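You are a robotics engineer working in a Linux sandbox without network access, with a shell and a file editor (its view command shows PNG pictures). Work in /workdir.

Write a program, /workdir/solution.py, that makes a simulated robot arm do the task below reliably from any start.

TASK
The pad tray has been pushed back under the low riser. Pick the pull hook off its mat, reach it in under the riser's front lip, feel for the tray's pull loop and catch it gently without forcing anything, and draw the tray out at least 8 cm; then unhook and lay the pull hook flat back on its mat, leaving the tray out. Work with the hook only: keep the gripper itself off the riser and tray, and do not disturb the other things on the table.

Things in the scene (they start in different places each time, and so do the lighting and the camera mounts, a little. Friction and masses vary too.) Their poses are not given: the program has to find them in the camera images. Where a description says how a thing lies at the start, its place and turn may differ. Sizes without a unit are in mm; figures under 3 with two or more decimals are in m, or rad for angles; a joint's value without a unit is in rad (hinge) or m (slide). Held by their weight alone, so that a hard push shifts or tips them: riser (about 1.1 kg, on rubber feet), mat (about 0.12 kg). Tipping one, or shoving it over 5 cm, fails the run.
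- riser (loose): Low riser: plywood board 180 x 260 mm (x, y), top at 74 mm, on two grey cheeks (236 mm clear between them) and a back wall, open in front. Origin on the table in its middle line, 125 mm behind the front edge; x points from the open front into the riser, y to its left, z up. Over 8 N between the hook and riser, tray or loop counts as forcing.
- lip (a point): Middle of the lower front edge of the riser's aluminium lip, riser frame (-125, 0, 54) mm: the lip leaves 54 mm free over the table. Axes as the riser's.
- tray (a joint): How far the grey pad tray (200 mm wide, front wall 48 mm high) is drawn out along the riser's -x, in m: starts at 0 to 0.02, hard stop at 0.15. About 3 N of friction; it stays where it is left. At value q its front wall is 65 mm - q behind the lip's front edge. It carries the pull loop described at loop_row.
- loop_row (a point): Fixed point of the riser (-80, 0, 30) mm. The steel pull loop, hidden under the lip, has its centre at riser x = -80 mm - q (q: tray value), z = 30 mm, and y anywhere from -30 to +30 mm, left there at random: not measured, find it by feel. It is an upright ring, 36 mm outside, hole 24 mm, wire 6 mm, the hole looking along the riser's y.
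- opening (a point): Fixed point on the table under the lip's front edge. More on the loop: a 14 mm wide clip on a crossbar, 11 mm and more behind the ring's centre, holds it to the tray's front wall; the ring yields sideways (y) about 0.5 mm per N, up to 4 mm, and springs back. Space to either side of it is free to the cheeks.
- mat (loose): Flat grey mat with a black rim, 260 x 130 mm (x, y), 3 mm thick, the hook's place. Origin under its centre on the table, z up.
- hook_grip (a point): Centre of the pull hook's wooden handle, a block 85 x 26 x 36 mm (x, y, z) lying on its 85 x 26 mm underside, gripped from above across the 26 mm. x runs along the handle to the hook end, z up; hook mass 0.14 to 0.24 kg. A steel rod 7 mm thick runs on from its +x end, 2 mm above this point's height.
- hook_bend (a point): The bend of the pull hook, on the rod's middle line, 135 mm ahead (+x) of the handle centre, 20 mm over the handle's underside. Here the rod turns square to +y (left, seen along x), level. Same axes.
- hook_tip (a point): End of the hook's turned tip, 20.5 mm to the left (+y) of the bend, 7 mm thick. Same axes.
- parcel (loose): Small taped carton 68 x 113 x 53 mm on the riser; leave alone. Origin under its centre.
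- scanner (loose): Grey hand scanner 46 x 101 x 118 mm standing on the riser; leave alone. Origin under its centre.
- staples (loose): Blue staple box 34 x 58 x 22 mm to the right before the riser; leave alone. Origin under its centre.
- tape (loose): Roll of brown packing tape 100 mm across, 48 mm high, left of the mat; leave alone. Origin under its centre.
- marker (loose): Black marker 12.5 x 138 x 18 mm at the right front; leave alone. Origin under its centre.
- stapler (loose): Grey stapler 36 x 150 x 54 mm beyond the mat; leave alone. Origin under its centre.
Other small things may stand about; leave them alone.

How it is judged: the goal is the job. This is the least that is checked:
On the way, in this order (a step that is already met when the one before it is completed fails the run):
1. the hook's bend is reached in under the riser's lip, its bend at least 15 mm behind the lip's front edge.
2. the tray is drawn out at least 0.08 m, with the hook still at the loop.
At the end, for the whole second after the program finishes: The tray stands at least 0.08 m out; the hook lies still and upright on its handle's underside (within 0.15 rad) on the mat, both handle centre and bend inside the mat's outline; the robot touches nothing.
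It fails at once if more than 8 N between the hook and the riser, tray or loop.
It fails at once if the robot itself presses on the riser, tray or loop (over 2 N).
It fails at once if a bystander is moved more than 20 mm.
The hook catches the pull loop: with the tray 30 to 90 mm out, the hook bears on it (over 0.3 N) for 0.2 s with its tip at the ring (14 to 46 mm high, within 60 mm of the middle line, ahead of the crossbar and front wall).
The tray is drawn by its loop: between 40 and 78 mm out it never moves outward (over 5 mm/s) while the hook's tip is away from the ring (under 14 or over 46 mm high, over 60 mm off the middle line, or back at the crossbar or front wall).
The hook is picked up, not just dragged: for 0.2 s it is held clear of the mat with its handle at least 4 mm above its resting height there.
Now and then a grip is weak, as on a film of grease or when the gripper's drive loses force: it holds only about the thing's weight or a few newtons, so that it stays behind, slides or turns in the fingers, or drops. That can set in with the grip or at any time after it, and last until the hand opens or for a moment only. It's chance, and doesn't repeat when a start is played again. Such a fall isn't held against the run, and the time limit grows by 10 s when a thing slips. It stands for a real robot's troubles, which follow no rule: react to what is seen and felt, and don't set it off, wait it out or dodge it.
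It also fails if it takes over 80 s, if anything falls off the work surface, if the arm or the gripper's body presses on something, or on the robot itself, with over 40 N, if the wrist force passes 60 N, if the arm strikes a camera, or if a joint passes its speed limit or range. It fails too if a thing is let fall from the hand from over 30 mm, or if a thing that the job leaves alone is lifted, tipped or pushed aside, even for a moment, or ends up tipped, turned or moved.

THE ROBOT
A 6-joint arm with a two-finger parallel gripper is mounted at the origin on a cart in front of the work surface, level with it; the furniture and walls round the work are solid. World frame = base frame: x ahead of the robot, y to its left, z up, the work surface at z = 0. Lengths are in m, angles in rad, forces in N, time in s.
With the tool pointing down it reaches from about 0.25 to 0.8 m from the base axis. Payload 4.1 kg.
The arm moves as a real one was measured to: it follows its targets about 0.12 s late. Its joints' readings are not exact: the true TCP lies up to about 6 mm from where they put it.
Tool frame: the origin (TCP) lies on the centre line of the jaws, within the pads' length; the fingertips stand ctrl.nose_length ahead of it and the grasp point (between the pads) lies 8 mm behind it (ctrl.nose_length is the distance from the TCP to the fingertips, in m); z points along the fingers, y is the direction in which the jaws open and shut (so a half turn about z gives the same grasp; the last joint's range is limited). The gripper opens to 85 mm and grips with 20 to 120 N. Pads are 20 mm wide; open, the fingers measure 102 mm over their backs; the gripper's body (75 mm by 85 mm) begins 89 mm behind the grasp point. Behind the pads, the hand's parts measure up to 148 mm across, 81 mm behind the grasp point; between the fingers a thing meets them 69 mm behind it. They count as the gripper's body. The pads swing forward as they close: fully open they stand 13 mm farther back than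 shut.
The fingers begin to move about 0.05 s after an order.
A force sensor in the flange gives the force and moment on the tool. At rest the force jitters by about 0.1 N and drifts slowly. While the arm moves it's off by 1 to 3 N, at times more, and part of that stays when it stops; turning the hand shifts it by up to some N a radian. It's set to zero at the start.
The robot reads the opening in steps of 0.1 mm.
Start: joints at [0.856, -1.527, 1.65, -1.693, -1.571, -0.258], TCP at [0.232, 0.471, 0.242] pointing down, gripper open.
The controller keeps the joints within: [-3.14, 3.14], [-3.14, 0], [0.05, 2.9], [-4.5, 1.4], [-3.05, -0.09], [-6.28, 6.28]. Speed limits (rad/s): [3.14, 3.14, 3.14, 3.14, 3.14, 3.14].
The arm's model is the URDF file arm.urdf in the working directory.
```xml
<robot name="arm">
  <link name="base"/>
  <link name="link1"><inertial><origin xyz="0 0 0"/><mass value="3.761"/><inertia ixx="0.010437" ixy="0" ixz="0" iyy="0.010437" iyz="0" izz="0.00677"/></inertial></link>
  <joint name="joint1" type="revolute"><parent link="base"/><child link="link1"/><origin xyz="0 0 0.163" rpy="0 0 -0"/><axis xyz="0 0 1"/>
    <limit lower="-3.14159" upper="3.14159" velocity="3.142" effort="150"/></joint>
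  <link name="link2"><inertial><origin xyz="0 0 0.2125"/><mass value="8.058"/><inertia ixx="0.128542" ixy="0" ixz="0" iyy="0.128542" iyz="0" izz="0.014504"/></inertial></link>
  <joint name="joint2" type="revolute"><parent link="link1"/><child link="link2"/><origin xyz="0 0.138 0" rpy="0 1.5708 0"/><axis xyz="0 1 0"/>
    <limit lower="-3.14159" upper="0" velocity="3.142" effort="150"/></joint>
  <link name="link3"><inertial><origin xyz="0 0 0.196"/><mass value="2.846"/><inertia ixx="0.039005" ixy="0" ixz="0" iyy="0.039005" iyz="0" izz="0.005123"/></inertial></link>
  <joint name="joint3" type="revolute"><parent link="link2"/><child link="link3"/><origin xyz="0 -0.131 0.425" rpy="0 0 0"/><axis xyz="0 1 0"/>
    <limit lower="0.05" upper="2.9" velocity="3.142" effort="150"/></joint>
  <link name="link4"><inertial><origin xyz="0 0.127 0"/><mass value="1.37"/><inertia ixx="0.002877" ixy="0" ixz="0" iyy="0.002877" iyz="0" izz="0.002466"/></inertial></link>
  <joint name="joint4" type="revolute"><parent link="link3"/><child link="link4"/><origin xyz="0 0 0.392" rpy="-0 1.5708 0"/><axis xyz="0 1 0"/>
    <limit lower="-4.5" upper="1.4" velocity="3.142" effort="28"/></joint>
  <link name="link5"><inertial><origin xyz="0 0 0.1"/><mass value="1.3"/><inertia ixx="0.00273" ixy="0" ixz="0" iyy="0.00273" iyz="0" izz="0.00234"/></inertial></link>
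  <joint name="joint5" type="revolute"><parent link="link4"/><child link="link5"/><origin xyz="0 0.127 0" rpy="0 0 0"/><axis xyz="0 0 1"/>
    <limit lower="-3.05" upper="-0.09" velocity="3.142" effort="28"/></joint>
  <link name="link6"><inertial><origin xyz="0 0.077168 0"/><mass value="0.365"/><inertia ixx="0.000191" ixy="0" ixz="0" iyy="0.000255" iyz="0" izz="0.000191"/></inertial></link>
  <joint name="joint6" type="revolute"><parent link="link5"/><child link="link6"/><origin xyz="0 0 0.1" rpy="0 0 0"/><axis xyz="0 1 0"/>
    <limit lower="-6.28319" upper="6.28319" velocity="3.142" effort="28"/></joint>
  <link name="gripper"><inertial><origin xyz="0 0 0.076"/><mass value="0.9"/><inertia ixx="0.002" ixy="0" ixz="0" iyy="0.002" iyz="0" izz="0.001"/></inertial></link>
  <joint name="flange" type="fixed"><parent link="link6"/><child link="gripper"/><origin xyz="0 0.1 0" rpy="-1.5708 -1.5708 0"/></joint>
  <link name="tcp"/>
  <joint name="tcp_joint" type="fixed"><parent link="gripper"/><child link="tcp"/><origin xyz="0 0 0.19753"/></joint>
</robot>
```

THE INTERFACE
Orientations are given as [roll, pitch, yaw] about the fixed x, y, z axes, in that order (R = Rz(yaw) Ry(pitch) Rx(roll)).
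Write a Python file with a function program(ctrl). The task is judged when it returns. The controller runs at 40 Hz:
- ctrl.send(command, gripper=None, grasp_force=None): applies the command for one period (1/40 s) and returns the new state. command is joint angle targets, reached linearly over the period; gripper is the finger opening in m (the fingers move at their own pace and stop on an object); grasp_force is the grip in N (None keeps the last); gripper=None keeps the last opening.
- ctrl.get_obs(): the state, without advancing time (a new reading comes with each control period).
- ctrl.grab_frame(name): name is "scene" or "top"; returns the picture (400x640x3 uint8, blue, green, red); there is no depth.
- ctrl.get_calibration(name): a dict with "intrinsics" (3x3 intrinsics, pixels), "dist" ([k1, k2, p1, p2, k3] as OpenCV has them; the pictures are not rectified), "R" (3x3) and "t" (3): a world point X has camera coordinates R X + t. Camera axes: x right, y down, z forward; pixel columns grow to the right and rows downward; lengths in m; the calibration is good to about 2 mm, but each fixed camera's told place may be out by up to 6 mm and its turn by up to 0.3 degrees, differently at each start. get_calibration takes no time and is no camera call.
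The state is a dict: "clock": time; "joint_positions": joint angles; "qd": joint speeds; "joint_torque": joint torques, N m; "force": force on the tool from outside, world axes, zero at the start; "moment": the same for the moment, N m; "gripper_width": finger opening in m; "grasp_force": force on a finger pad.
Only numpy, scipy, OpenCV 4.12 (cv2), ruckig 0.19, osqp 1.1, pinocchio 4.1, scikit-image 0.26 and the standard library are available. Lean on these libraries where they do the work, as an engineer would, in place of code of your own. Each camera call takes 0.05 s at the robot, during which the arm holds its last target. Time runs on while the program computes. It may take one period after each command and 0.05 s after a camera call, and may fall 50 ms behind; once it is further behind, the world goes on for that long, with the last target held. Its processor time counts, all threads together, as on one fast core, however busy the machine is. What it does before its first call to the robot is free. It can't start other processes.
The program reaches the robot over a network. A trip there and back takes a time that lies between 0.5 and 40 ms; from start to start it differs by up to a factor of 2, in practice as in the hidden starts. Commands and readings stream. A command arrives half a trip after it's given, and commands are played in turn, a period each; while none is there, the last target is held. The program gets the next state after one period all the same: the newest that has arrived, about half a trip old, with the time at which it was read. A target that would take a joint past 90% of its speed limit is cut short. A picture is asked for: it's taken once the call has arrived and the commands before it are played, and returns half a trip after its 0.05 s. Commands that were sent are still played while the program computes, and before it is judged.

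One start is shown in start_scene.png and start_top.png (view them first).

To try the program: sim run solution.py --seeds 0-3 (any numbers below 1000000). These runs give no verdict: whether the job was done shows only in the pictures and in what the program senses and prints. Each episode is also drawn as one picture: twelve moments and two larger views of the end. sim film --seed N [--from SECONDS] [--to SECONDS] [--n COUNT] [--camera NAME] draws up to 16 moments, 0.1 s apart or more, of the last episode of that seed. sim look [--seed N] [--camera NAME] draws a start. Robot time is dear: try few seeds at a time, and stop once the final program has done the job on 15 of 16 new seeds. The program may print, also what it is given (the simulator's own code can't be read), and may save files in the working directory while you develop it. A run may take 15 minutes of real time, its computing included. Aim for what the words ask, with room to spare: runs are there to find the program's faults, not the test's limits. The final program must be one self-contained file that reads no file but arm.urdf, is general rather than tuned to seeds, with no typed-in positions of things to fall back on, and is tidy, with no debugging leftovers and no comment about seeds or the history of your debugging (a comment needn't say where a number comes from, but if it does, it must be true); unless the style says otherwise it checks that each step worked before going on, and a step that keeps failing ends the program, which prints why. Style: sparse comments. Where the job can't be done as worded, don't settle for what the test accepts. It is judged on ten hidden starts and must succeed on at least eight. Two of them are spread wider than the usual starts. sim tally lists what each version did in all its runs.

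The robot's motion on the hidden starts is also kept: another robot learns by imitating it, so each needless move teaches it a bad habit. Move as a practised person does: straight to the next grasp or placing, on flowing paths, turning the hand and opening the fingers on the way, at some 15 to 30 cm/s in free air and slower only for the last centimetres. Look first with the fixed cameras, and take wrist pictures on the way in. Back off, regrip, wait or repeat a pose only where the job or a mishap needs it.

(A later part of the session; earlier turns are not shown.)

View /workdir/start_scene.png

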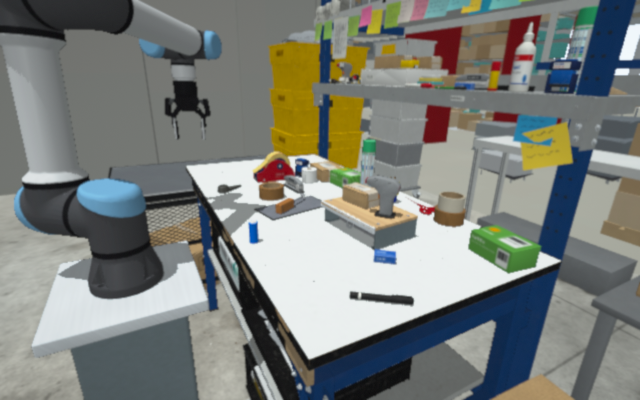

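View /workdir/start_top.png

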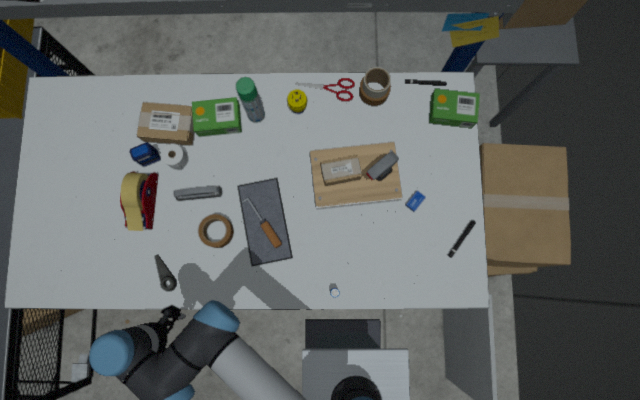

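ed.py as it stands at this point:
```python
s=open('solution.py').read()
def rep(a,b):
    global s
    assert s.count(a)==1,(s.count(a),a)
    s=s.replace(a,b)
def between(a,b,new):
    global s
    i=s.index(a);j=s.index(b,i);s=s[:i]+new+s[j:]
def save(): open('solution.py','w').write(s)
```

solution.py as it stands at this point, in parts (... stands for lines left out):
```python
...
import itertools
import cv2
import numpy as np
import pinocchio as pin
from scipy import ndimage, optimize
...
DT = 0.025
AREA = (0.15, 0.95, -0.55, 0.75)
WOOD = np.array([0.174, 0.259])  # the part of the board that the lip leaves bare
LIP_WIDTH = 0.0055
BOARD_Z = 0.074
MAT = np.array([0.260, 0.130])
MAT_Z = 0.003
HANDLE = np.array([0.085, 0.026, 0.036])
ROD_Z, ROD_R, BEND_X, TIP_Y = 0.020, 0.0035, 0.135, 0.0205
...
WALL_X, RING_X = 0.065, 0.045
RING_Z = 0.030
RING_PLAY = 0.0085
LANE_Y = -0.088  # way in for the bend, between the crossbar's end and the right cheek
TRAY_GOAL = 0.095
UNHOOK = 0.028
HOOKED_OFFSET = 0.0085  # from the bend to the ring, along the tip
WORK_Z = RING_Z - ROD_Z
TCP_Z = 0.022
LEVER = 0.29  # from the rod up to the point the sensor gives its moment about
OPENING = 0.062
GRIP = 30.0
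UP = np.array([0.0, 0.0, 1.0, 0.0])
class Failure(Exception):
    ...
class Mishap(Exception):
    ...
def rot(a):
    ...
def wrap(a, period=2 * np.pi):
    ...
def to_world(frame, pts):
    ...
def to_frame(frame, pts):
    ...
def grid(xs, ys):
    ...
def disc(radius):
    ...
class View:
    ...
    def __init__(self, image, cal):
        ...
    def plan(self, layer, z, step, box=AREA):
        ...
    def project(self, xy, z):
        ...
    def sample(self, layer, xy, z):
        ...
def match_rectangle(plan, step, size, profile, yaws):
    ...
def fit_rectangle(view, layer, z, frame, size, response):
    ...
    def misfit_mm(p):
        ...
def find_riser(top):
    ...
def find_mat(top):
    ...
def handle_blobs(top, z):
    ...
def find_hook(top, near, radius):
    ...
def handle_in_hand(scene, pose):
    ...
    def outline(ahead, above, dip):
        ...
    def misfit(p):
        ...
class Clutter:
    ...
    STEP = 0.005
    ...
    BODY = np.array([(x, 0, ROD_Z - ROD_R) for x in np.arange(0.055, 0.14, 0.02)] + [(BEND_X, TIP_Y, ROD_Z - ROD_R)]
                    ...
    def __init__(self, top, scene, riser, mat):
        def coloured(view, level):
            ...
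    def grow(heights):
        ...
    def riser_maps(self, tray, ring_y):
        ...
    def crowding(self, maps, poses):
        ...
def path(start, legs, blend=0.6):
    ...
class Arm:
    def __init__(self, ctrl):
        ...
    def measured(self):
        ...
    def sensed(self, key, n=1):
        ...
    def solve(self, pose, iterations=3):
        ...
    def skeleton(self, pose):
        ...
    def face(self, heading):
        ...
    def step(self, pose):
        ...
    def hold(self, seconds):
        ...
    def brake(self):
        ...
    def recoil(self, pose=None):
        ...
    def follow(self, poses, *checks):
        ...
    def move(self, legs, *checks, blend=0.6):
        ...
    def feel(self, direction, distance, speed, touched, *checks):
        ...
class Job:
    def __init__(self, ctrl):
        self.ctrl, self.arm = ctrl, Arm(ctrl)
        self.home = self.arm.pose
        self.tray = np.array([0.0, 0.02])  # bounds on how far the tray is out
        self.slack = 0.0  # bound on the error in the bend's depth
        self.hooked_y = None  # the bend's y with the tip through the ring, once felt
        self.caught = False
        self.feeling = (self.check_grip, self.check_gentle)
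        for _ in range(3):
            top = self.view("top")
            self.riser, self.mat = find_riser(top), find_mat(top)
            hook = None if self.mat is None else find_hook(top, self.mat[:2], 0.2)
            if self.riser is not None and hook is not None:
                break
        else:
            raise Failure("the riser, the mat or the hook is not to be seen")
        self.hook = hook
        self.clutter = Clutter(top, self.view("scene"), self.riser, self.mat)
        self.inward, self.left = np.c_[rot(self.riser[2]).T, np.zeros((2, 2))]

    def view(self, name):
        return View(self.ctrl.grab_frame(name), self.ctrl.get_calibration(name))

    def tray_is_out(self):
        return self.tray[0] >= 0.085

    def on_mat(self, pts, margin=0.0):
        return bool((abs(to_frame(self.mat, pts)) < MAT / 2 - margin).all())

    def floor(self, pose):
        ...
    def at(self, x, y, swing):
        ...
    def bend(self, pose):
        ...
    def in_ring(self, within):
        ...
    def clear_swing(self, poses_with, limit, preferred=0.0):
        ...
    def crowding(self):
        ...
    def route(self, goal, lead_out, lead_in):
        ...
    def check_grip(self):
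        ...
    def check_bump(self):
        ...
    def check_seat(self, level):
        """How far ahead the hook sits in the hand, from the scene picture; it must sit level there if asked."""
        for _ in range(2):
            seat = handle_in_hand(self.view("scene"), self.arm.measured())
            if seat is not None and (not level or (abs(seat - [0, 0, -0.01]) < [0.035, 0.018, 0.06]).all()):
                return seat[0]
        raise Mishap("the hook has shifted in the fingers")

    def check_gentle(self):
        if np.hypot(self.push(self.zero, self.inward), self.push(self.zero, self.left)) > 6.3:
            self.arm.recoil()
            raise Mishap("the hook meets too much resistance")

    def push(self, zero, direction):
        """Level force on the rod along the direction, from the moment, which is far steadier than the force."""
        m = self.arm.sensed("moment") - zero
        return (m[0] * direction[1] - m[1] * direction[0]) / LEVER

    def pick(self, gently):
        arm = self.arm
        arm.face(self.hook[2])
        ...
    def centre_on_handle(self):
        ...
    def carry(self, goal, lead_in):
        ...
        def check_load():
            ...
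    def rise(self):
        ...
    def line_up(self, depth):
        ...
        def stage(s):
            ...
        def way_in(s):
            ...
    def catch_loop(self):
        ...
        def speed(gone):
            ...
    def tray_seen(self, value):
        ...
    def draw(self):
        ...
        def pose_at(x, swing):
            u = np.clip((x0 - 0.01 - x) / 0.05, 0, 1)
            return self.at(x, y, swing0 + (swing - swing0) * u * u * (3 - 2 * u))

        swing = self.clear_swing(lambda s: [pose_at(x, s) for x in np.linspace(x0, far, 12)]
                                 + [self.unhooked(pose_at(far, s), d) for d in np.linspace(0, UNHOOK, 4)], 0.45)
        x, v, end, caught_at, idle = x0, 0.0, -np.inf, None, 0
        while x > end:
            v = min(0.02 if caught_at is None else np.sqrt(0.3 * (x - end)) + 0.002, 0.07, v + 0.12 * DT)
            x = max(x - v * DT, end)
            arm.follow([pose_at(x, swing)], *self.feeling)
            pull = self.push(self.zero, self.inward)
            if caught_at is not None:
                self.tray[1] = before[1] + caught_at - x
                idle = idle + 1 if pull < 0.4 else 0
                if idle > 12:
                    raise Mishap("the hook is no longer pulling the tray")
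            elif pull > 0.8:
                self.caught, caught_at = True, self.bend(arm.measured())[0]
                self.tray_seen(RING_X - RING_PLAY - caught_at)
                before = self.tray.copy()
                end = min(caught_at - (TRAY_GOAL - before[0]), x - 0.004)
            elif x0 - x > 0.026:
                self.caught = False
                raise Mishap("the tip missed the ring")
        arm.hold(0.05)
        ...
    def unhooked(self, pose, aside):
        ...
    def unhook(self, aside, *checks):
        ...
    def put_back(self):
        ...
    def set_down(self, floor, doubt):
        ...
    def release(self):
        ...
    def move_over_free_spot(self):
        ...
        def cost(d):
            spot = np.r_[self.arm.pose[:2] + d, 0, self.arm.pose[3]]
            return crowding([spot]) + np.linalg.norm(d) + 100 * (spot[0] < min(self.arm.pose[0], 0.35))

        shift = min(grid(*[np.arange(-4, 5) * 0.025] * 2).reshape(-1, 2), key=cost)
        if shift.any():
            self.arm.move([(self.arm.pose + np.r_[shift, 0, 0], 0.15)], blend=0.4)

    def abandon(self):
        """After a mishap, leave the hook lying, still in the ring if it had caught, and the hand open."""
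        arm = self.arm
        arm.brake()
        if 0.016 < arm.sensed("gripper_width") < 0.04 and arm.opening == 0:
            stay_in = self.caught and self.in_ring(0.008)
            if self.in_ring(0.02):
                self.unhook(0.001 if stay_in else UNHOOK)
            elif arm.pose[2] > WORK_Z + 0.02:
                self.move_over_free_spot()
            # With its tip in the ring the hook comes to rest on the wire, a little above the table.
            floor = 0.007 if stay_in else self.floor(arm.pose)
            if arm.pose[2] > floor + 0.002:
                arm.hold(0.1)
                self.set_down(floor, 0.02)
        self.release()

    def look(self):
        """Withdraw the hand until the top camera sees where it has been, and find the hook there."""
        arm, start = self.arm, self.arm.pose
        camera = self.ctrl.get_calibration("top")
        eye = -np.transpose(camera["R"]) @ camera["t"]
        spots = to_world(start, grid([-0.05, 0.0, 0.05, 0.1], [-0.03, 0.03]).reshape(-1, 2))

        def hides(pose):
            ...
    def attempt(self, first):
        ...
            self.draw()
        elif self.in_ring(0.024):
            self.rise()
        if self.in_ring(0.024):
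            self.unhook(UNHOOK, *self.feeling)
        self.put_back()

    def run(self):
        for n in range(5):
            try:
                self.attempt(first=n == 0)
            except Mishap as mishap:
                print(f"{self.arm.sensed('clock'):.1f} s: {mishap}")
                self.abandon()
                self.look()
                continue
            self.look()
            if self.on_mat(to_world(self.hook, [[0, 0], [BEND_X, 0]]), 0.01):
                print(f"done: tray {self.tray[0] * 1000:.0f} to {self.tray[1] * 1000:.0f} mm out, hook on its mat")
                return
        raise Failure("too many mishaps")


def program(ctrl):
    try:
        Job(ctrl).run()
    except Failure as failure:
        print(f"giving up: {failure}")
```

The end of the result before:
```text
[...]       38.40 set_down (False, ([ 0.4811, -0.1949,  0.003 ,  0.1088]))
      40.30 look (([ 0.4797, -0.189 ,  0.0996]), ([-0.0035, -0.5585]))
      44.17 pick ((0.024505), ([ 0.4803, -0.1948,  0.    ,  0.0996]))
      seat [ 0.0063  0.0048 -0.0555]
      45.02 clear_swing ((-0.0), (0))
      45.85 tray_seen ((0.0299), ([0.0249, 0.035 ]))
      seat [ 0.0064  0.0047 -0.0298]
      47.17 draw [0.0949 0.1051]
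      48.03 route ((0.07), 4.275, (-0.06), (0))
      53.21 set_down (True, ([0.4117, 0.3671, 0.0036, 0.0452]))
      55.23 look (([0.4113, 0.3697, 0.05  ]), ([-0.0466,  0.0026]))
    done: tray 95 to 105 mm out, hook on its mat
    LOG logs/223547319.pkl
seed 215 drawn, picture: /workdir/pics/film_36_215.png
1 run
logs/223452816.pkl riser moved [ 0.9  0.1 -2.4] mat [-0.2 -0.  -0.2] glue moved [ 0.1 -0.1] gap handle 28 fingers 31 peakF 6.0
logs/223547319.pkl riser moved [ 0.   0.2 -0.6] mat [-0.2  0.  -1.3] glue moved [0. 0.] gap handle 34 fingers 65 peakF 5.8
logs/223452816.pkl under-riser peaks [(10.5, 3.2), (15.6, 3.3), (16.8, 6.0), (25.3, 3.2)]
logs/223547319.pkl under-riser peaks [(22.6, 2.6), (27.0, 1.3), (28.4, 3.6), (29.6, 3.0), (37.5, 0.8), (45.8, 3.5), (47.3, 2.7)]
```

```bash
cd /workdir; python3 pl.py logs/223547319.pkl 2.5 11; cp pics/P.png pics/P1.png; python3 pl.py logs/223547319.pkl 34 48
```

View /workdir/pics/P1.png

View /workdir/pics/P.png

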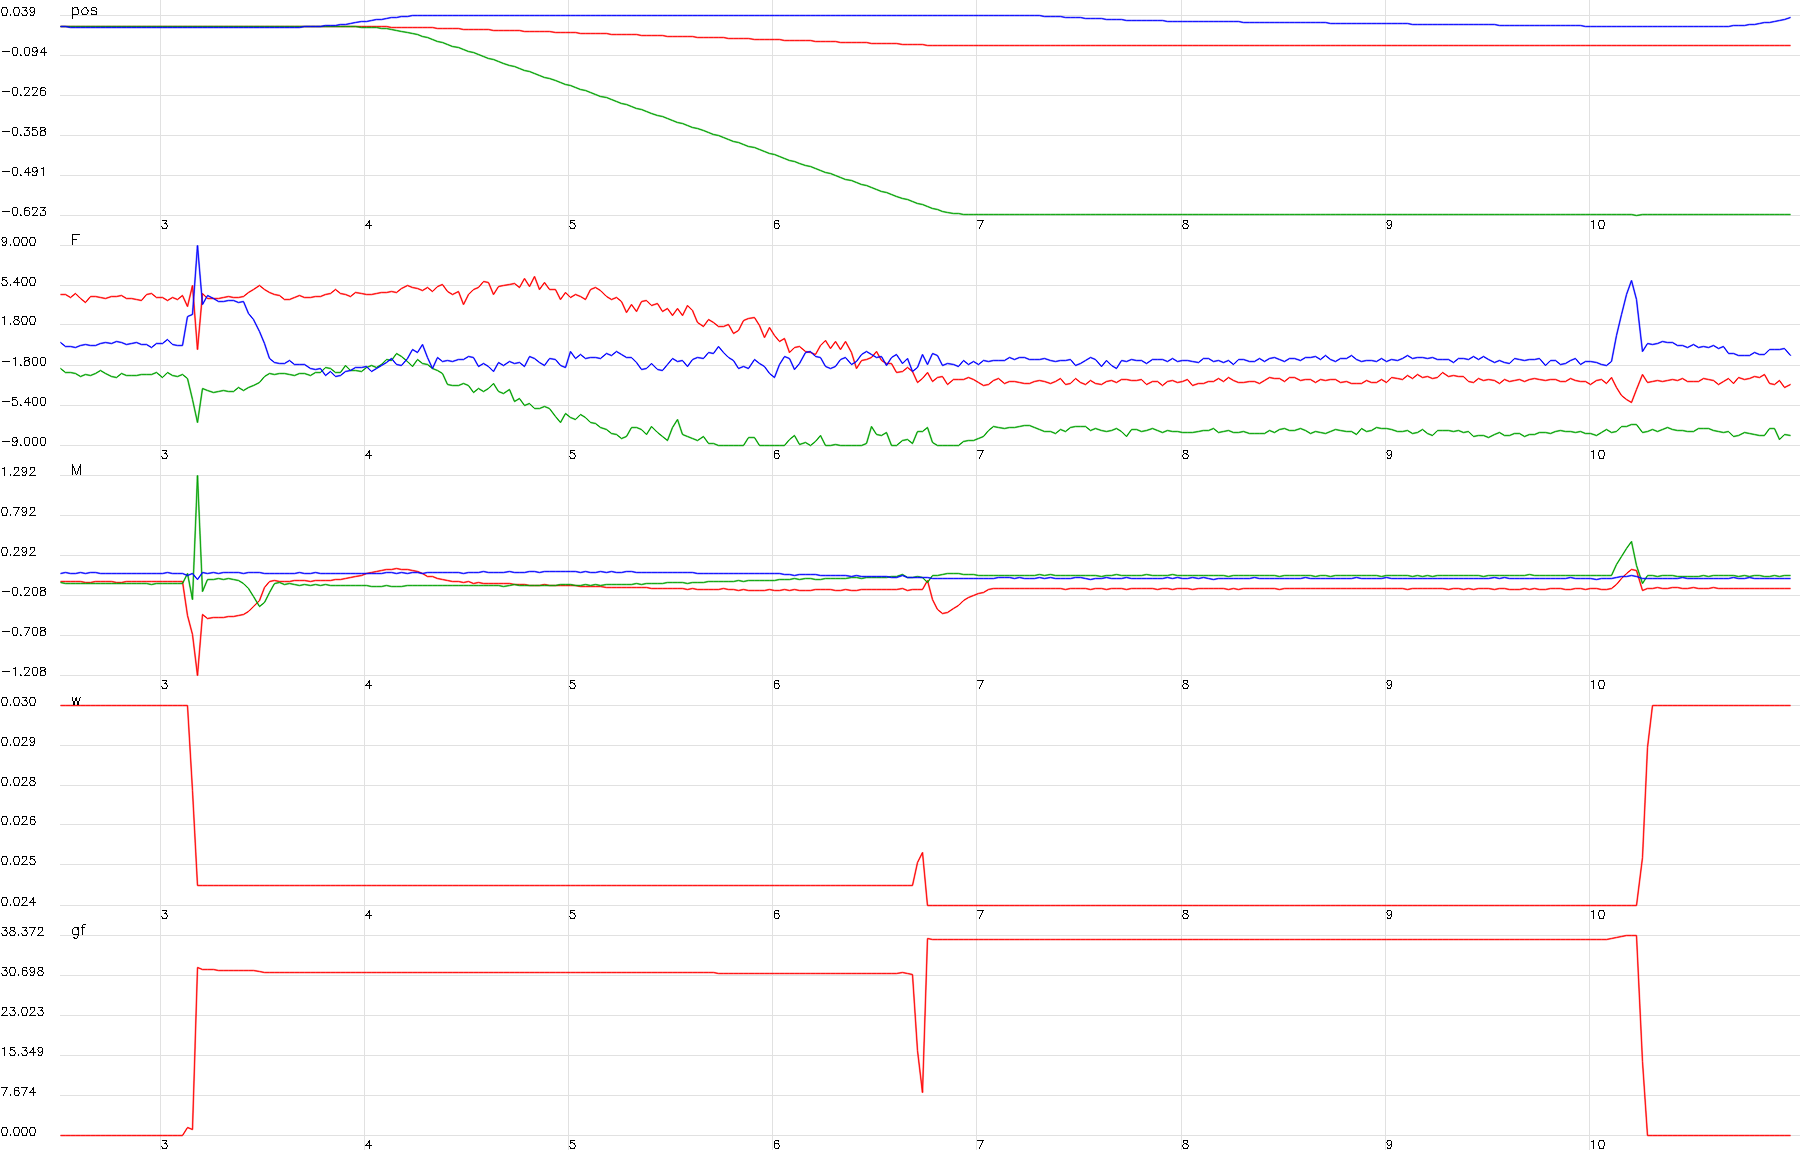

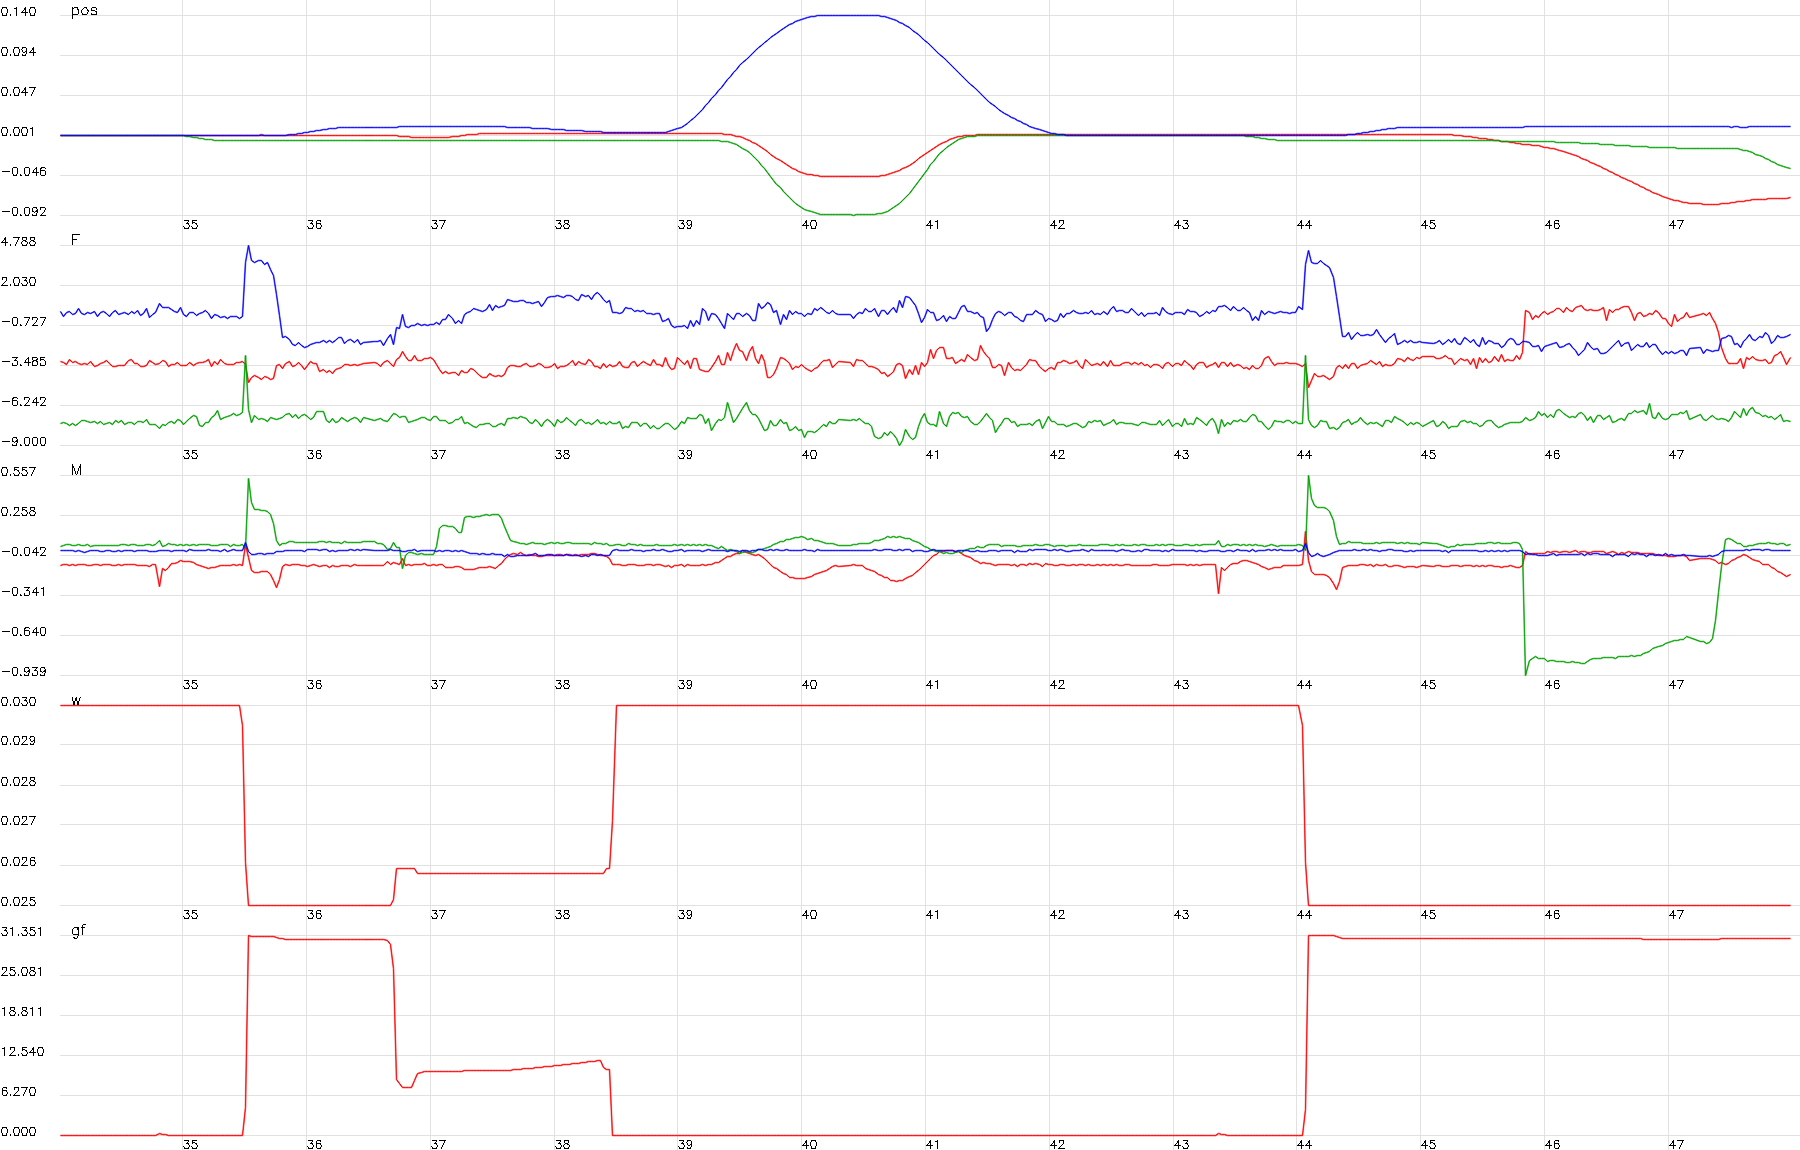

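```bash
cd /workdir; python3 - <<'E'
from ed import *
between("    def check_gentle","    def push",'''    def check_gentle(self):
        force = np.hypot(self.push(self.zero, self.inward), self.push(self.zero, self.left))
        self.peak = max(self.peak, force)
        if force > 6.3:
            self.arm.recoil()
            raise Mishap("the hook meets too much resistance")

''')
rep("        self.caught = False\n        self.feeling","        self.caught = False\n        self.seat = self.zero = self.unloaded = None\n        self.peak = 0.0\n        self.feeling")
between("    def abandon","    def look",'''    def abandon(self):
        """Let go after a mishap, leaving a caught tip in the ring; True if the hook was still held, and so upright."""
        arm = self.arm
        arm.brake()
        if self.holding():
            stay_in = self.caught and self.in_ring(0.008)
            if self.in_ring(0.02):
                self.unhook(0.001 if stay_in else UNHOOK)
            elif arm.pose[2] > WORK_Z + 0.02:
                self.move_over_free_spot()
            # With its tip in the ring the hook comes to rest on the wire, a little above the table.
            floor = 0.007 if stay_in else self.floor(arm.pose)
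            if arm.pose[2] > floor + 0.002:
                arm.hold(0.1)
                self.set_down(floor, 0.02)
        held = self.holding()
        self.release()
        return held

''')
rep("    def tray_is_out","""    def holding(self):
        return self.arm.opening == 0 and 0.016 < self.arm.sensed("gripper_width") < 0.031

    def tray_is_out""")
between("    def run(self)","def program",'''    def run(self):
        for n in range(6):
            upright = True
            try:
                self.attempt(first=n == 0)
            except Mishap as mishap:
                print(f"{self.arm.sensed('clock'):.1f} s: {mishap}")
                upright = self.abandon()
            self.look()
            if upright and self.tray_is_out() and self.on_mat(to_world(self.hook, [[0, 0], [BEND_X, 0]]), 0.025):
                print(f"done: tray {self.tray[0] * 1000:.0f} to {self.tray[1] * 1000:.0f} mm out, hook on its mat, "
                      f"at most {self.peak:.1f} N felt at the tray")
                return
        raise Failure("too many mishaps")


''')
save()
E
awk 'length>120{print FILENAME": "FNR}' solution.py; python3 mock.py 2 40 | tail -2; python3 t3.py | head -2; sed -n '/^# -* the job/,$p' solution.py
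```

```text
solution.py: 704
0.025 t=7.8/25.4 [ 0.556  0.09  -0.196] -0.018 done: tray 95 to 115 mm out, hook on its mat,['catch_loop'][-0.    0.25 -0.15]
gap quantiles [0.011 0.02  0.021 0.022 0.024] max qd,q6,q3 [2.042 4.073 2.592]
[ 0.     0.521 -0.161 -0.183  0.406  0.196 -0.328  0.363  0.199 -3.127] [0.    0.675 0.136 0.131 0.584 0.463 0.283 0.591 0.478 3.122]
# ---------------------------------------------------------------- the job

class Job:
    def __init__(self, ctrl):
        self.ctrl, self.arm = ctrl, Arm(ctrl)
        self.home = self.arm.pose
        self.tray = np.array([0.0, 0.02])  # bounds on how far the tray is out
        self.slack = 0.0  # bound on the error in the bend's depth
        self.hooked_y = None  # the bend's y with the tip through the ring, once felt
        self.caught = False
        self.seat = self.zero = self.unloaded = None
        self.peak = 0.0
        self.feeling = (self.check_grip, self.check_gentle)
        for _ in range(3):
            top = self.view("top")
            self.riser, self.mat = find_riser(top), find_mat(top)
            hook = None if self.mat is None else find_hook(top, self.mat[:2], 0.2)
            if self.riser is not None and hook is not None:
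                break
        else:
            raise Failure("the riser, the mat or the hook is not to be seen")
        self.hook = hook
        self.clutter = Clutter(top, self.view("scene"), self.riser, self.mat)
        self.inward, self.left = np.c_[rot(self.riser[2]).T, np.zeros((2, 2))]

    def view(self, name):
        return View(self.ctrl.grab_frame(name), self.ctrl.get_calibration(name))

    def holding(self):
        return self.arm.opening == 0 and 0.016 < self.arm.sensed("gripper_width") < 0.031

    def tray_is_out(self):
        return self.tray[0] >= 0.085

    def on_mat(self, pts, margin=0.0):
        return bool((abs(to_frame(self.mat, pts)) < MAT / 2 - margin).all())

    def floor(self, pose):
        return MAT_Z if self.on_mat(pose[:2], -0.01) else 0.0

    def at(self, x, y, swing):
        """Pose at ring height with the bend at (x, y) from the lip, swung about it from the riser's heading."""
        heading = self.arm.pose[3] + wrap(self.riser[2] + swing - self.arm.pose[3])
        return np.r_[to_world(self.riser, [x, y]) - rot(heading)[:, 0] * BEND_X, WORK_Z, heading]

    def bend(self, pose):
        """The inverse of at()."""
        return np.r_[to_frame(self.riser, to_world(pose, [BEND_X, 0])), wrap(pose[3] - self.riser[2])]

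    def in_ring(self, within):
        """Whether the bend is at the ring, no farther to the right of its hooked place than the given distance."""
        x, y, _ = self.bend(self.arm.pose)
        return (self.hooked_y is not None and -within < y - self.hooked_y < 0.01
                and x > RING_X - self.tray[1] - 0.025 and self.arm.pose[2] < WORK_Z + 0.015)

    def clear_swing(self, poses_with, limit, preferred=0.0):
        """The swing nearest the preferred one whose poses keep handle and hand off loose things."""
        return min(np.arange(-limit, limit + 0.01, 0.05),
                   key=lambda s: self.clutter.crowding(self.clutter.loose, poses_with(s)) + abs(s - preferred - 0.02))

    def crowding(self):
        """A function that tells how close poses come to the loose things, the riser and the tray as it now stands."""
        riser = self.clutter.riser_maps(self.tray[1], self.hooked_y + HOOKED_OFFSET if self.caught else None)
        return lambda poses: 3 * self.clutter.crowding(self.clutter.loose, poses) + self.clutter.crowding(riser, poses)

    def route(self, goal, lead_out, lead_in):
        """The shortest low path to the goal that keeps clear of things."""
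        start, crowding = self.arm.pose, self.crowding()
        turn = wrap(goal[3] - start[3])
        turns = [t for t in (turn, turn - 2 * np.pi * np.sign(turn))
                 if abs(t) < 4.2 and abs(start[3] + t + self.arm.flip) < 5.3] or [turn]
        best = (np.inf, None)
        for t, z, back, (share, detour) in itertools.product(
                turns, (0.045, 0.07, 0.095, 0.12), (0, 0.03) if self.tray_is_out() else (0,),
                [(0.5, 0), *itertools.product((0.35, 0.65), (-0.1, -0.06, -0.03, 0.03))]):
            end = np.r_[goal[:3], start[3] + t]
            a, b = np.r_[start[:2], z, start[3]] - back * self.inward, np.r_[end[:2], z, end[3]]
            via = a + share * (b - a) + detour * self.inward
            if np.hypot(*via[:2]) < 0.28:
                continue
            poses = path(start, [(start + lead_out * UP, 0.03), (a, 0.15), (via, 0.23), (b, 0.23),
                                 (end + lead_in * UP, 0.14), (end, 0.03)])
            away = np.linalg.norm(poses[:, :2] - start[:2], axis=1) > 0.004
            cost = 0.1 * crowding(poses[away]) + len(poses) * DT + 5 * z + abs(detour) + back
            if cost < best[0]:
                best = (cost, poses)
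        if best[1] is None:
            raise Failure("no way to carry the hook within the arm's reach")
        return best[1]

    def check_grip(self):
        if self.arm.sensed("gripper_width") < 0.016 or self.arm.sensed("grasp_force", 3) < 0.78 * GRIP:
            raise Mishap("the hook is slipping from the fingers")

    def check_bump(self):
        now, before = self.arm.log[-1], self.arm.log[-7:][0]
        if np.linalg.norm(now["moment"] - before["moment"]) > 0.8 or now["force"][2] - before["force"][2] > 8:
            self.arm.recoil()
            raise Mishap("bumped into something")

    def check_seat(self, level):
        """How far ahead the hook sits in the hand, from the scene picture; it must sit level there if asked."""
        for _ in range(2):
            seat = handle_in_hand(self.view("scene"), self.arm.measured())
            if seat is not None and (not level or (abs(seat - [0, 0, -0.01]) < [0.035, 0.018, 0.06]).all()):
                return seat[0]
        raise Mishap("the hook has shifted in the fingers")

    def check_gentle(self):
        force = np.hypot(self.push(self.zero, self.inward), self.push(self.zero, self.left))
        self.peak = max(self.peak, force)
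        if force > 6.3:
            self.arm.recoil()
            raise Mishap("the hook meets too much resistance")

    def push(self, zero, direction):
        """Level force on the rod along the direction, from the moment, which is far steadier than the force."""
        m = self.arm.sensed("moment") - zero
        return (m[0] * direction[1] - m[1] * direction[0]) / LEVER

    def pick(self, gently):
        arm = self.arm
        arm.face(self.hook[2])
        self.slack = 0.005 + 0.018 * abs(np.sin(wrap(self.hook[2] - self.riser[2]) / 2))
        grasp = np.r_[self.hook[:2], self.floor(self.hook), self.hook[2]]
        arm.opening = OPENING
        arm.move([(grasp + 0.085 * UP, 0.28), (grasp + 0.03 * UP, 0.15), (grasp, 0.07)], self.check_bump)
        arm.hold(0.15)
        self.unloaded = arm.sensed("force", 5)[2]
        if gently:
            self.centre_on_handle()
        arm.opening = 0.0
        for _ in range(40):
            arm.hold(DT)
            if arm.log[-4:][0]["grasp_force"] > 0.9 * GRIP:
                break
        if abs(arm.sensed("gripper_width") - HANDLE[2]) < 0.004 and arm.sensed("grasp_force") > 0.8 * GRIP:
            self.release()
            arm.move([(arm.pose + 0.08 * UP, 0.15)])
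            raise Failure("the hook lies on its side")
        if not 0.018 < arm.sensed("gripper_width") < 0.030:
            raise Mishap("the fingers did not close on the handle")
        self.check_grip()

    def centre_on_handle(self):
        """Close slowly and shift the hand so that the fingers meet the handle without shoving it."""
        arm = self.arm
        side = np.r_[rot(arm.pose[3])[:, 1], 0, 0]
        zero = arm.sensed("moment", 5)
        while arm.opening > HANDLE[1] + 0.001:
            arm.opening -= 0.025 * DT
            arm.hold(DT)
            push = self.push(zero, side)
            if abs(push) > 0.3:
                arm.opening = arm.sensed("gripper_width")
                arm.move([(arm.pose + np.sign(push) * side * (arm.opening - HANDLE[1]) / 2, 0.04)], blend=0.3)
                arm.hold(0.1)
                break
        self.unloaded = arm.sensed("force", 3)[2]

    def carry(self, goal, lead_in):
        arm, start = self.arm, self.arm.pose
        lifting = start[2] < WORK_Z - 0.002
        weights = []

        def check_load():
            if not lifting or len(weights) == 8:
                self.check_bump()
            elif arm.measured()[2] > start[2] + 0.003:
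                weights.append(self.unloaded - arm.sensed("force")[2])
                if len(weights) == 8 and np.mean(weights) < 0.5:
                    raise Mishap("the hook stayed behind")

        arm.follow(self.route(goal, 0.008 * lifting, lead_in), self.check_grip, check_load)

    def rise(self):
        """Lift a hook that was taken up at the riser to ring height."""
        self.arm.move([(np.r_[self.arm.pose[:2], WORK_Z, self.arm.pose[3]], 0.025)], self.check_grip, blend=0.3)
        self.arm.hold(0.15)

    def line_up(self, depth):
        """Bring the bend into the lane, short of the depth, and note the sensor's reading there."""
        arm = self.arm
        outside, inside = min(-0.02 - self.slack, depth - 0.012), depth - 0.008
        places = [(inside, LANE_Y)] + [(depth + self.slack - 0.016, y) for y in np.linspace(LANE_Y, 0.03, 8)]
        swing = self.clear_swing(lambda s: [self.at(x, y, s) for x, y in places], 0.25 if self.tray[0] < 0.03 else 0.4)
        lane = LANE_Y + 0.025 * np.sin(swing)

        def stage(s):
            return self.at(outside + TIP_Y * min(np.sin(s), 0), lane, s)

        def way_in(s):
            start, end = stage(s), self.at(inside, lane, swing)
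            return np.linspace(start, np.r_[end[:3], start[3] + swing - s], 6)

        first_swing = self.clear_swing(way_in, 0.5, swing)
        x, y, heading = self.bend(arm.pose)
        if x > outside - 0.03 and abs(y) < 0.118 and abs(heading) < 0.8:
            self.rise()
            arm.move([(self.at(x, lane, heading), 0.06), (stage(first_swing), 0.08)],
                     self.check_grip, self.check_bump, blend=0.4)
        else:
            self.carry(stage(first_swing), 0.005)
        arm.hold(0.1)
        self.seat = self.check_seat(level=True)
        if abs(first_swing - swing) > 0.01:
            arm.move([(self.at(inside, lane, swing), 0.07)], self.check_grip, self.check_bump, blend=0.4)
            arm.hold(0.1)
        arm.hold(0.075)
        self.zero, self.caught = arm.sensed("moment", 3), False

    def catch_loop(self):
        """Find the tray's depth at its front wall, then sweep left until the tip is through the ring."""
        arm = self.arm
        nearest = WALL_X - ROD_R - self.tray[1] - self.slack
        deepest = WALL_X - ROD_R - self.tray[0] + self.slack
        self.line_up(nearest)
        x0, lane, swing = self.bend(arm.pose)
        lead = ROD_R + TIP_Y * max(-np.sin(swing), 0)

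        def speed(gone):
            x = x0 + gone + lead - ROD_R
            # The tray gives way to a touch, except at its inner stop.
            creep = 0.010 if x < WALL_X - ROD_R - self.slack - 0.003 else 0.006
            return min(0.06, creep + 4 * max(nearest - x, 0))

        wall = arm.feel(self.inward, deepest + 0.008 - x0, speed,
                        lambda: self.push(self.zero, self.inward) < -0.4, *self.feeling)
        if wall is None:
            raise Mishap("the tray's front wall was not felt")
        x = self.bend(wall)[0]
        if x + lead - ROD_R < nearest - 0.008:
            self.tray[1] = WALL_X - lead - x
            raise Mishap("the hook met something short of the tray")
        self.tray_seen(WALL_X - lead - x)

        x -= WALL_X - RING_X - ROD_R - 0.001 - TIP_Y / 2 * abs(np.sin(swing))
        y0 = -0.072
        arm.move([(self.at(x + 0.004, lane, swing), 0.05), (self.at(x, y0, swing), 0.05)], *self.feeling, blend=0.25)
        zero = arm.sensed("moment", 4)
        ring = arm.feel(self.left, 0.045 - y0, lambda gone: 0.02,
                        lambda: (zero - arm.sensed("moment"))[2] / BEND_X > 0.3, *self.feeling)
        if ring is None:
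            raise Mishap("the loop was not felt")
        self.hooked_y = self.bend(ring)[1] - 0.002
        arm.move([(ring - 0.002 * self.left, 0.02)], *self.feeling, blend=0.15)

    def tray_seen(self, value):
        self.tray = np.clip([value - self.slack, value + self.slack], max(self.tray[0] - 0.003, 0), self.tray[1])

    def draw(self):
        arm = self.arm
        x0, y, swing0 = self.bend(arm.pose)
        far = RING_X - RING_PLAY - TRAY_GOAL - min(2 * self.slack, 0.02)

        def pose_at(x, swing):
            u = np.clip((x0 - 0.01 - x) / 0.05, 0, 1)
            return self.at(x, y, swing0 + (swing - swing0) * u * u * (3 - 2 * u))

        swing = self.clear_swing(lambda s: [pose_at(x, s) for x in np.linspace(x0, far, 12)]
                                 + [self.unhooked(pose_at(far, s), d) for d in np.linspace(0, UNHOOK, 4)], 0.45)
        x, v, end, caught_at, idle = x0, 0.0, -np.inf, None, 0
        while x > end:
            v = min(0.02 if caught_at is None else np.sqrt(0.3 * (x - end)) + 0.002, 0.07, v + 0.12 * DT)
            x = max(x - v * DT, end)
            arm.follow([pose_at(x, swing)], *self.feeling)
            pull = self.push(self.zero, self.inward)
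            if caught_at is not None:
                self.tray[1] = before[1] + caught_at - x
                idle = idle + 1 if pull < 0.4 else 0
                if idle > 12:
                    raise Mishap("the hook is no longer pulling the tray")
            elif pull > 0.8:
                self.caught, caught_at = True, self.bend(arm.measured())[0]
                self.tray_seen(RING_X - RING_PLAY - caught_at)
                before = self.tray.copy()
                end = min(caught_at - (TRAY_GOAL - before[0]), x - 0.004)
            elif x0 - x > 0.026:
                self.caught = False
                raise Mishap("the tip missed the ring")
        arm.hold(0.05)
        slid = max(self.check_seat(level=False) - self.seat, 0)
        self.tray[0] = max(before[0] + caught_at - end - slid, before[0])
        if not self.tray_is_out():
            raise Mishap("the hook slid in the fingers")

    def unhooked(self, pose, aside):
        """Pose with the bend to the right of its hooked place; a handle swung to the left stays there."""
        x, y, swing = self.bend(pose)
        shift = y - self.hooked_y + aside
        if swing < -0.02:
            return pose - [0, 0, 0, shift / (BEND_X * np.cos(swing - 0.1))]
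        return pose - shift * self.left

    def unhook(self, aside, *checks):
        """Ease the tip off the ring's wire and slide it out sideways."""
        eased = self.arm.pose
        if self.in_ring(0.008):
            eased = eased + (0.005 + 0.007 * max(np.tan(self.bend(eased)[2]), 0)) * self.inward
        self.arm.move([(eased, 0.04), (self.unhooked(eased, aside), 0.07)], *checks, blend=0.3)

    def put_back(self):
        heading = self.arm.pose[3] + wrap(self.mat[2] - self.arm.pose[3], np.pi)
        centre = self.mat[:2] - rot(heading)[:, 0] * (BEND_X - HANDLE[0] / 2) / 2
        self.carry(np.r_[centre, MAT_Z + 0.004, heading], 0.008)
        if not self.set_down(MAT_Z, 0.0):
            raise Mishap("the hook did not meet the mat")
        self.release()

    def set_down(self, floor, doubt):
        """Lower the hook until the surface bears it; it may hang lower than it should by the doubt."""
        arm = self.arm
        height, zero = arm.pose[2] - floor, arm.sensed("force", 4)[2]
        slowest = 0.008 if doubt else 0.005
        return arm.feel(-UP, height + 0.004, lambda gone: min(0.08, slowest + 3 * max(height - doubt - 0.004 - gone, 0)),
                        lambda: arm.sensed("force")[2] - zero > 4) is not None

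    def release(self):
        self.arm.opening = 0.05
        self.arm.hold(0.25)

    def move_over_free_spot(self):
        crowding = self.crowding()

        def cost(d):
            spot = np.r_[self.arm.pose[:2] + d, 0, self.arm.pose[3]]
            return crowding([spot]) + np.linalg.norm(d) + 100 * (spot[0] < min(self.arm.pose[0], 0.35))

        shift = min(grid(*[np.arange(-4, 5) * 0.025] * 2).reshape(-1, 2), key=cost)
        if shift.any():
            self.arm.move([(self.arm.pose + np.r_[shift, 0, 0], 0.15)], blend=0.4)

    def abandon(self):
        """Let go after a mishap, leaving a caught tip in the ring; True if the hook was still held, and so upright."""
        arm = self.arm
        arm.brake()
        if self.holding():
            stay_in = self.caught and self.in_ring(0.008)
            if self.in_ring(0.02):
                self.unhook(0.001 if stay_in else UNHOOK)
            elif arm.pose[2] > WORK_Z + 0.02:
                self.move_over_free_spot()
            # With its tip in the ring the hook comes to rest on the wire, a little above the table.
            floor = 0.007 if stay_in else self.floor(arm.pose)
            if arm.pose[2] > floor + 0.002:
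                arm.hold(0.1)
                self.set_down(floor, 0.02)
        held = self.holding()
        self.release()
        return held

    def look(self):
        """Withdraw the hand until the top camera sees where it has been, and find the hook there."""
        arm, start = self.arm, self.arm.pose
        camera = self.ctrl.get_calibration("top")
        eye = -np.transpose(camera["R"]) @ camera["t"]
        spots = to_world(start, grid([-0.05, 0.0, 0.05, 0.1], [-0.03, 0.03]).reshape(-1, 2))

        def hides(pose):
            links = arm.skeleton(pose)
            scale = eye[2] / (eye[2] - links[:, 2:])
            shadows = eye[:2] + (links[:, :2] - eye[:2]) * scale
            return (np.linalg.norm(shadows[:, None] - spots, axis=-1) < 0.065 * scale).any()

        steps = [r * rot(a)[:, 0] for r in (0.1, 0.14, 0.18, 0.23, 0.3) for a in np.arange(0, 6.2, np.pi / 6)]
        stands = [np.r_[start[:2] + d, 0.14, start[3]] for d in steps]
        stands = (p for p in stands if 0.3 < np.hypot(*p[:2]) < 0.7 and p[0] < self.riser[0] - 0.08 and not hides(p))
        for stand in itertools.chain(itertools.islice(stands, 1), [np.r_[self.home[:3], start[3]]]):
            arm.move([(np.r_[arm.pose[:2], max(arm.pose[2], 0.09), start[3]], 0.18), (stand, 0.25)])
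            arm.hold(0.1)
            self.hook = find_hook(self.view("top"), start[:2], 0.25)
            if self.hook is not None:
                return
        raise Failure("the hook is not to be seen")

    def attempt(self, first):
        self.pick(gently=not first)
        if self.caught and self.in_ring(0.01):
            self.rise()
            self.seat = self.check_seat(level=False)
            self.draw()
        elif not self.tray_is_out():
            self.catch_loop()
            self.draw()
        elif self.in_ring(0.024):
            self.rise()
        if self.in_ring(0.024):
            self.unhook(UNHOOK, *self.feeling)
        self.put_back()

    def run(self):
        for n in range(6):
            upright = True
            try:
                self.attempt(first=n == 0)
            except Mishap as mishap:
                print(f"{self.arm.sensed('clock'):.1f} s: {mishap}")
                upright = self.abandon()
            self.look()
            if upright and self.tray_is_out() and self.on_mat(to_world(self.hook, [[0, 0], [BEND_X, 0]]), 0.025):
                print(f"done: tray {self.tray[0] * 1000:.0f} to {self.tray[1] * 1000:.0f} mm out, hook on its mat, "
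                      f"at most {self.peak:.1f} N felt at the tray")
                return
        raise Failure("too many mishaps")


def program(ctrl):
    try:
        Job(ctrl).run()
    except Failure as failure:
        print(f"giving up: {failure}")
Traceback (most recent call last):
  File "/workdir/t3.py", line 23, in <module>
    c=Clutter(v,s,r,m);print(k,c.loose[28:42,115:130].max(),(c.loose[28:42,115:130]>0).sum(),time.process_time()-t)
                               ~~~~~~~^^^^^^^^^^^^^^^
TypeError: list indices must be integers or slices, not tuple
```

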